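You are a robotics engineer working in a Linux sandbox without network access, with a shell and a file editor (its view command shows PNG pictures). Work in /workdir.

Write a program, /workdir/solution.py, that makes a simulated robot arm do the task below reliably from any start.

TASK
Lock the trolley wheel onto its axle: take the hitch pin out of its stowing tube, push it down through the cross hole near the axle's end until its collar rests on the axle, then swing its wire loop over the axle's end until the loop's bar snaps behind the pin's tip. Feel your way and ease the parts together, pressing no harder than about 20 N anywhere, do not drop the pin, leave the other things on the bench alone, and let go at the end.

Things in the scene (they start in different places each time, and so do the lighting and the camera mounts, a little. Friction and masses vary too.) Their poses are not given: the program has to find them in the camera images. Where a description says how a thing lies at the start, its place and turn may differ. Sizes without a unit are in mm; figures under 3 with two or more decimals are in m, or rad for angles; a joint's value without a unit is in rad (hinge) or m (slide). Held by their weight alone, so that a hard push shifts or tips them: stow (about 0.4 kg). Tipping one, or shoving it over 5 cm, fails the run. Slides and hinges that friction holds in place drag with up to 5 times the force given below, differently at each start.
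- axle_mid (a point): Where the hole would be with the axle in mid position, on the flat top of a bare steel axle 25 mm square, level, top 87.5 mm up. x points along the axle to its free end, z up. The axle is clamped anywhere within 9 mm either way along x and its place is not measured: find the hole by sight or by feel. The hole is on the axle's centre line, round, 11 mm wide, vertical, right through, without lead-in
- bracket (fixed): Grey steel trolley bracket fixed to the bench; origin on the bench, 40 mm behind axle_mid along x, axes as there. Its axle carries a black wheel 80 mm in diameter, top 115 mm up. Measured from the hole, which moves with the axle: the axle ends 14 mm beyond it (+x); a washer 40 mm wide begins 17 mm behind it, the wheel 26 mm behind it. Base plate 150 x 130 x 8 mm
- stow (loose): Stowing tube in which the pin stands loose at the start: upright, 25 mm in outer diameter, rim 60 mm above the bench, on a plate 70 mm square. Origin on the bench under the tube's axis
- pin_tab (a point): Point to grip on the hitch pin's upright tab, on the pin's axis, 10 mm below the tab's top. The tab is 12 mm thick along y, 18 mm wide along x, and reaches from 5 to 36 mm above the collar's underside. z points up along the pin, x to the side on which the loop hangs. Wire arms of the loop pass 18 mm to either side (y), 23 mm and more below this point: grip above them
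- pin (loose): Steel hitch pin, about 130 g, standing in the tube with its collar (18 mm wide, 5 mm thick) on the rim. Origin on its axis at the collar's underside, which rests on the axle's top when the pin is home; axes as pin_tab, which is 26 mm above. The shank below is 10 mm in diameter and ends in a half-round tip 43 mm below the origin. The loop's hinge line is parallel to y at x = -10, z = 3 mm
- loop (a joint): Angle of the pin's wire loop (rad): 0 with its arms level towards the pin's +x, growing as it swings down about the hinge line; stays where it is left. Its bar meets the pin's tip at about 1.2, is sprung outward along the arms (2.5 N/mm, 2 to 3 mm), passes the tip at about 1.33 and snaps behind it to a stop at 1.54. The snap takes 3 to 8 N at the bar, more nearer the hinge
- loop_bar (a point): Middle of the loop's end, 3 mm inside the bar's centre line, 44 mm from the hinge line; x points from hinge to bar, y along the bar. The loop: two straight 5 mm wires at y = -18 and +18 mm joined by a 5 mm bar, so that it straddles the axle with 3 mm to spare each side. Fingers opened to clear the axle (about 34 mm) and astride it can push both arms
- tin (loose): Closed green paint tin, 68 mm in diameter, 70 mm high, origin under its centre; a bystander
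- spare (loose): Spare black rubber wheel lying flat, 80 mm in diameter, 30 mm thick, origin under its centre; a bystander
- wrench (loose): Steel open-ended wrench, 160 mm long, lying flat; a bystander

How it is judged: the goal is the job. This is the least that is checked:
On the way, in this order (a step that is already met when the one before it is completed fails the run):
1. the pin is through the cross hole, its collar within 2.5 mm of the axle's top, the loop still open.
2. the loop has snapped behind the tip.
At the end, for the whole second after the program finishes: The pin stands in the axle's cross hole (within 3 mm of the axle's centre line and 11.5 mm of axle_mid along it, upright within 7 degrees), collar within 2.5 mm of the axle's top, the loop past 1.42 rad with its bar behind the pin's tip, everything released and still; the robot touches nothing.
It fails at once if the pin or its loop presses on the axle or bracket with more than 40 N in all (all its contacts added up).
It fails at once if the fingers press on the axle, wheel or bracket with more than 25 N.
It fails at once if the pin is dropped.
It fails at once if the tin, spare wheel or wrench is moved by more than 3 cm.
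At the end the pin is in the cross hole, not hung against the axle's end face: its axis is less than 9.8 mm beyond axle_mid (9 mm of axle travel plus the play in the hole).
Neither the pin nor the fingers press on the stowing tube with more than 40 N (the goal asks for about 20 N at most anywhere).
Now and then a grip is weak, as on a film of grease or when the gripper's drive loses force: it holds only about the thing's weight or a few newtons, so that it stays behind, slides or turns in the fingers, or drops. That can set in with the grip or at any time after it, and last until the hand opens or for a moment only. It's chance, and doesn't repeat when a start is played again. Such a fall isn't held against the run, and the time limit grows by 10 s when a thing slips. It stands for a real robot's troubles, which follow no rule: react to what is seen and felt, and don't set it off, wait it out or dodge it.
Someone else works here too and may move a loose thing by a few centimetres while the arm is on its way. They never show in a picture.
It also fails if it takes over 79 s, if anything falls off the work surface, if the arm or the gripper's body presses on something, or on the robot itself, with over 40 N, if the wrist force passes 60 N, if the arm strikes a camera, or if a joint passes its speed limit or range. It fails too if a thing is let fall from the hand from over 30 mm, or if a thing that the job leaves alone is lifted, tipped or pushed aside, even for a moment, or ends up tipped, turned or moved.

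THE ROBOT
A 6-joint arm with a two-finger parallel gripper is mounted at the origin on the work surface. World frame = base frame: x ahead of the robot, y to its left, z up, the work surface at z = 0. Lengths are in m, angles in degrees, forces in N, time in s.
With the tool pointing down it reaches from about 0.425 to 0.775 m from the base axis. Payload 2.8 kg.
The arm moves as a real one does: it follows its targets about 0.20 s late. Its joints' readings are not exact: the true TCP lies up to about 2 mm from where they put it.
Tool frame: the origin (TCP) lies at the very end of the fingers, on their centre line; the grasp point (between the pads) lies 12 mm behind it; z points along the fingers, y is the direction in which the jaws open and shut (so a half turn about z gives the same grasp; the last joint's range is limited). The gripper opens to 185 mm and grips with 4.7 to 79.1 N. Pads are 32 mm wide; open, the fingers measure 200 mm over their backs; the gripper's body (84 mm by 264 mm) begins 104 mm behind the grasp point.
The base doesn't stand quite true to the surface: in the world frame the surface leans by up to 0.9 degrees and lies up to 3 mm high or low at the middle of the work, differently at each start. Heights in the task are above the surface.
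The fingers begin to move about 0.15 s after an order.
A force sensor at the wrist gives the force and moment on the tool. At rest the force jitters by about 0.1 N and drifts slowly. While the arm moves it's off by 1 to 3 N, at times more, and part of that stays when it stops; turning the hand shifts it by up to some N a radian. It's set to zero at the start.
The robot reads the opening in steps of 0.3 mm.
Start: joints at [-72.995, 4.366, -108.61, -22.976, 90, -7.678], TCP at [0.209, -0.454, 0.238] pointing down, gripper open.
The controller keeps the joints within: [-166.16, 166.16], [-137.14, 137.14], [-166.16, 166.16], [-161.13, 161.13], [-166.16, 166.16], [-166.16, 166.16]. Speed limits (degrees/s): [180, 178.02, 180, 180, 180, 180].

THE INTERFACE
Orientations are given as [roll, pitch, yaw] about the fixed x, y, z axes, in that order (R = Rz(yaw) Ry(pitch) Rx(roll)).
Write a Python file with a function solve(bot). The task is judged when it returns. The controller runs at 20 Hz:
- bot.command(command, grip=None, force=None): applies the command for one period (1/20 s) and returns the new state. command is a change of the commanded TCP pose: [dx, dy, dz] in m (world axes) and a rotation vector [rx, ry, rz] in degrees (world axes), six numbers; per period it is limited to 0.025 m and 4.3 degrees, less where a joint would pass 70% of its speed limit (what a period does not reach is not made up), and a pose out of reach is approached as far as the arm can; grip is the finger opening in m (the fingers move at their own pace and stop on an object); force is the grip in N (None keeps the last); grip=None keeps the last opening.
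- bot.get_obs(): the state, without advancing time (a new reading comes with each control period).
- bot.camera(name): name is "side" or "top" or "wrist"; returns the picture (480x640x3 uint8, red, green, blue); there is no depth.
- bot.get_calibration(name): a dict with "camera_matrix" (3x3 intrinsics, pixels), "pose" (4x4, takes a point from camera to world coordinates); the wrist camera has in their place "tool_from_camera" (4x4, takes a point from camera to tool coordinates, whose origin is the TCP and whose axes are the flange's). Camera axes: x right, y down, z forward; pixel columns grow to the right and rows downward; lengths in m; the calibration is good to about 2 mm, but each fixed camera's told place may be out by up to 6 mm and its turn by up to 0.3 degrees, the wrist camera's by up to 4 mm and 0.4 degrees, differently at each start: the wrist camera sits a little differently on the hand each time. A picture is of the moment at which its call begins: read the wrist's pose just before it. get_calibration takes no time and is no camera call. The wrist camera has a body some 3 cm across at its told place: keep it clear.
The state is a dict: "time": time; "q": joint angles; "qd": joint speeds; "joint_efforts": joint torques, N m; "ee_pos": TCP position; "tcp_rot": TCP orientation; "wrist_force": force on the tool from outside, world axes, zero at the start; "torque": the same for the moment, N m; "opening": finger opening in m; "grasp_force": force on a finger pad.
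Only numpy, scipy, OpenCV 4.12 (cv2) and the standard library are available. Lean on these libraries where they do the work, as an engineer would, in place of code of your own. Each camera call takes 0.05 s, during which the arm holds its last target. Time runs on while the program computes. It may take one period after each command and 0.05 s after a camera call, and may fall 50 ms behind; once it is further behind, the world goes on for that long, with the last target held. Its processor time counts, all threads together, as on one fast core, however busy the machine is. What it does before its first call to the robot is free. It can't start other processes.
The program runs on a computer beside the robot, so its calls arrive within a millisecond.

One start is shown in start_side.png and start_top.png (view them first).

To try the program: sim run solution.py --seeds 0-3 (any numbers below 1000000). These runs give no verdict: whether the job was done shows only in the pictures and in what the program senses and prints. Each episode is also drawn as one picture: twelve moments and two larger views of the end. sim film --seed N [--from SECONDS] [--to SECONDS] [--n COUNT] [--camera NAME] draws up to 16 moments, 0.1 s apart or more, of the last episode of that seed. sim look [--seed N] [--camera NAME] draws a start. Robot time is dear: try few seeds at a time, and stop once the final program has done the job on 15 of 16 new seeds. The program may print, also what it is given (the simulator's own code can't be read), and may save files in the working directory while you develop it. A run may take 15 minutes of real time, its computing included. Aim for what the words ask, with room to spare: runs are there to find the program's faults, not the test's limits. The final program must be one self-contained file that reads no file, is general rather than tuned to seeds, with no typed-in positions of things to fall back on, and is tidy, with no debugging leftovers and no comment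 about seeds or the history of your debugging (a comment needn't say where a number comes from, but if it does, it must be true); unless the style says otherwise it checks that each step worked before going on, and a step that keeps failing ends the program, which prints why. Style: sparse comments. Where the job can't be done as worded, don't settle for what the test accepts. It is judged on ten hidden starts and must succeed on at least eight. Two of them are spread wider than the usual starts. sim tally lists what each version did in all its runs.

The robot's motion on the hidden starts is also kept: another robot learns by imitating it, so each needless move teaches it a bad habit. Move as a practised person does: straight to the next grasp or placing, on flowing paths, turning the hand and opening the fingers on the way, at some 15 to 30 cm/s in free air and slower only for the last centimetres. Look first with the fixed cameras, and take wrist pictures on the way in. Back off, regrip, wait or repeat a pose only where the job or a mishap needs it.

View /workdir/start_side.png

View /workdir/start_top.png

```bash
cd /workdir; ls -la; sim --help; sim run --help; sim look --help; sim film --help; nproc; python3 -c "import cv2,scipy;print(cv2.__version__,scipy.__version__)"
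```

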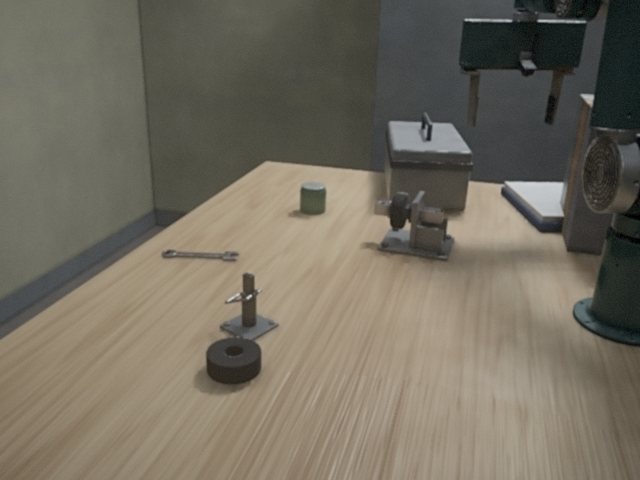

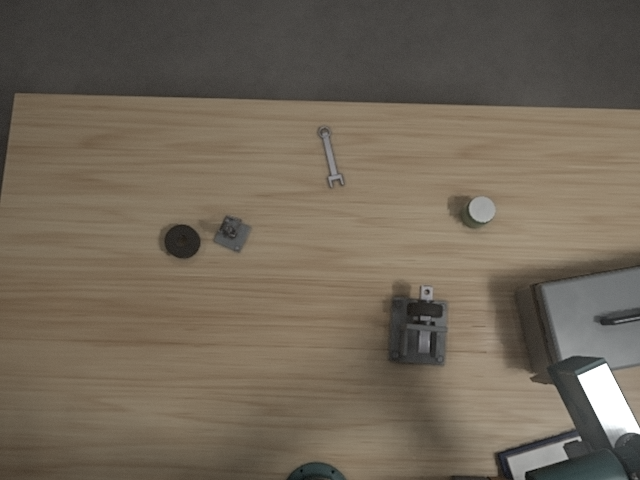

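```text
total 708
drwxr-xr-x  3 agent agent   4096 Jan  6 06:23 .
drwxr-xr-x 23 root  root    4096 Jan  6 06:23 ..
drwxr-xr-x  2 agent agent   4096 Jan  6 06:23 pics
-rw-r--r--  1 agent agent 360614 Jan  1  1970 start_side.png
-rw-r--r--  1 agent agent 344753 Jan  1  1970 start_top.png
usage: sim [-h] {run,look,film,tally} ...

positional arguments:
  {run,look,film,tally}

options:
  -h, --help            show this help message and exit
usage: sim run [-h] [--seeds SEEDS] [--film] program

positional arguments:
  program

options:
  -h, --help     show this help message and exit
  --seeds SEEDS
  --film
usage: sim look [-h] [--seed SEED] [--camera CAMERA]

options:
  -h, --help       show this help message and exit
  --seed SEED
  --camera CAMERA
usage: sim film [-h] [--seed SEED] [--from START] [--to STOP] [--n N]
                [--camera CAMERA]

options:
  -h, --help       show this help message and exit
  --seed SEED
  --from START
  --to STOP
  --n N
  --camera CAMERA
4
4.12.0 1.16.1
```

```bash
cd /workdir; mkdir -p d; cat > probe0.py <<'E'
import numpy as np, cv2, pickle, time, os
def solve(bot):
    o=bot.get_obs(); 
    D={'obs':o}
    for c in ('side','top','wrist'):
        D[c]=bot.camera(c); D[c+'_cal']=bot.get_calibration(c)
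    n=len([f for f in os.listdir('d') if f.startswith('s0_')])
    np.set_printoptions(precision=4,suppress=True)
    if n<2:
        print(o)
        for c in ('side','top','wrist'): print(c,D[c+'_cal'])
    pickle.dump(D,open('d/s0_%d.pkl'%n,'wb'))
E
sim run probe0.py --seeds 0-0; ls d pics; for s in 1 2 3; do sim look --seed $s; done
```

```text
seed 0: ran (1.45 s)
  peaks (forces smoothed over 0.04 s; joint_speed as a share of its limit): {'wrist_N': 0.15, 'joint_speed': 0.0}
  printed:
    {'time': 0.0, 'q': array([ -72.9957,    4.3965, -108.6566,  -22.9452,   90.0003,   -7.6805]), 'qd': array([ 0.0922, -0.0434, -0.1546, -0.0977, -0.1403,  0.005 ]), 'joint_efforts': array([ -0.0582, -27.3714,  23.8297,  -5.4459,  -0.012 ,   0.014 ]), 'ee_pos': array([ 0.2087, -0.4539,  0.2377]), 'tcp_rot': array([-179.9853,    0.1069,  -65.3152]), 'wrist_force': array([0., 0., 0.]), 'torque': array([-0.0001, -0.0008,  0.0005]), 'grasp_force': 0.0, 'opening': 0.184704}
    side {'camera_matrix': array([[590.11  ,   0.    , 307.182 ],
           [  0.    , 590.11  , 230.9191],
           [  0.    ,   0.    ,   1.    ]]), 'pose': array([[-0.9532, -0.1259,  0.275 ,  0.256 ],
           [-0.3021,  0.3487, -0.8872,  1.0081],
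           [ 0.0158, -0.9287, -0.3704,  0.5037],
           [ 0.    ,  0.    ,  0.    ,  1.    ]])}
    top {'camera_matrix': array([[524.1378,   0.    , 323.03  ],
           [  0.    , 524.1378, 243.9467],
           [  0.    ,   0.    ,   1.    ]]), 'pose': array([[-0.0073, -0.9831,  0.183 ,  0.3581],
           [-1.    ,  0.0084,  0.0052, -0.0201],
           [-0.0066, -0.183 , -0.9831,  1.222 ],
           [ 0.    ,  0.    ,  0.    ,  1.    ]])}
    wrist {'camera_matrix': array([[489.6752,   0.    , 327.8491],
           [  0.    , 489.6752, 241.7605],
           [  0.    ,   0.    ,   1.    ]]), 'tool_from_camera': array([[-0.001 , -0.9789, -0.2041,  0.0655],
           [ 1.    , -0.0009, -0.0009, -0.0196],
           [ 0.0007, -0.2041,  0.9789, -0.2105],
           [ 0.    ,  0.    ,  0.    ,  1.    ]])}
1 run
d:
s0_0.pkl

pics:
picture: /workdir/pics/look_1.png
picture: /workdir/pics/look_2.png
picture: /workdir/pics/look_3.png
```

View /workdir/pics/look_1.png

```bash
cd /workdir; ls -la pics; sim tally; for s in 1 2 3 4 5 6 7 8 9 10 11 12; do sim look --seed $s --camera top; done; ls pics
```

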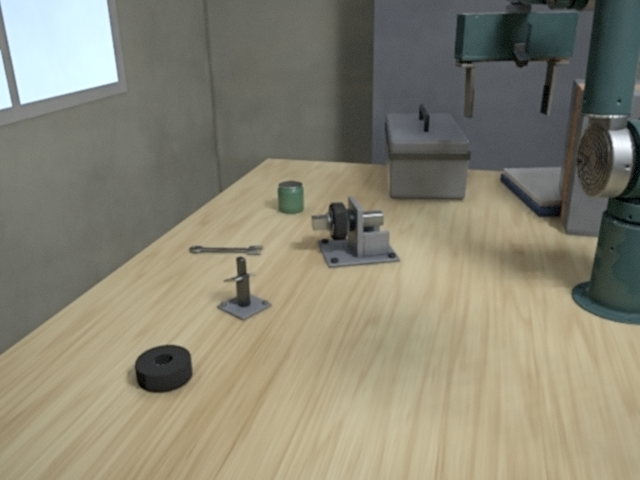

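```text
total 1040
drwxr-xr-x 2 agent agent   4096 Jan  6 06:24 .
drwxr-xr-x 4 agent agent   4096 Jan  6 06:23 ..
-rw-r--r-- 1 agent agent 351166 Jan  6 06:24 look_1.png
-rw-r--r-- 1 agent agent 350865 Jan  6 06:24 look_2.png
-rw-r--r-- 1 agent agent 351216 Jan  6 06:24 look_3.png
version 1, probe0.py: 1 runs, on seeds 0; peak wrist force 0 N, highest fall 0 mm, largest shift of a thing to be left alone 0 mm
The program as it stands hasn't run.
picture: /workdir/pics/look_4.png
picture: /workdir/pics/look_5.png
picture: /workdir/pics/look_6.png
picture: /workdir/pics/look_7.png
picture: /workdir/pics/look_8.png
picture: /workdir/pics/look_9.png
picture: /workdir/pics/look_10.png
picture: /workdir/pics/look_11.png
picture: /workdir/pics/look_12.png
picture: /workdir/pics/look_13.png
picture: /workdir/pics/look_14.png
picture: /workdir/pics/look_15.png
look_1.png
look_10.png
look_11.png
look_12.png
look_13.png
look_14.png
look_15.png
look_2.png
look_3.png
look_4.png
look_5.png
look_6.png
look_7.png
look_8.png
look_9.png
```

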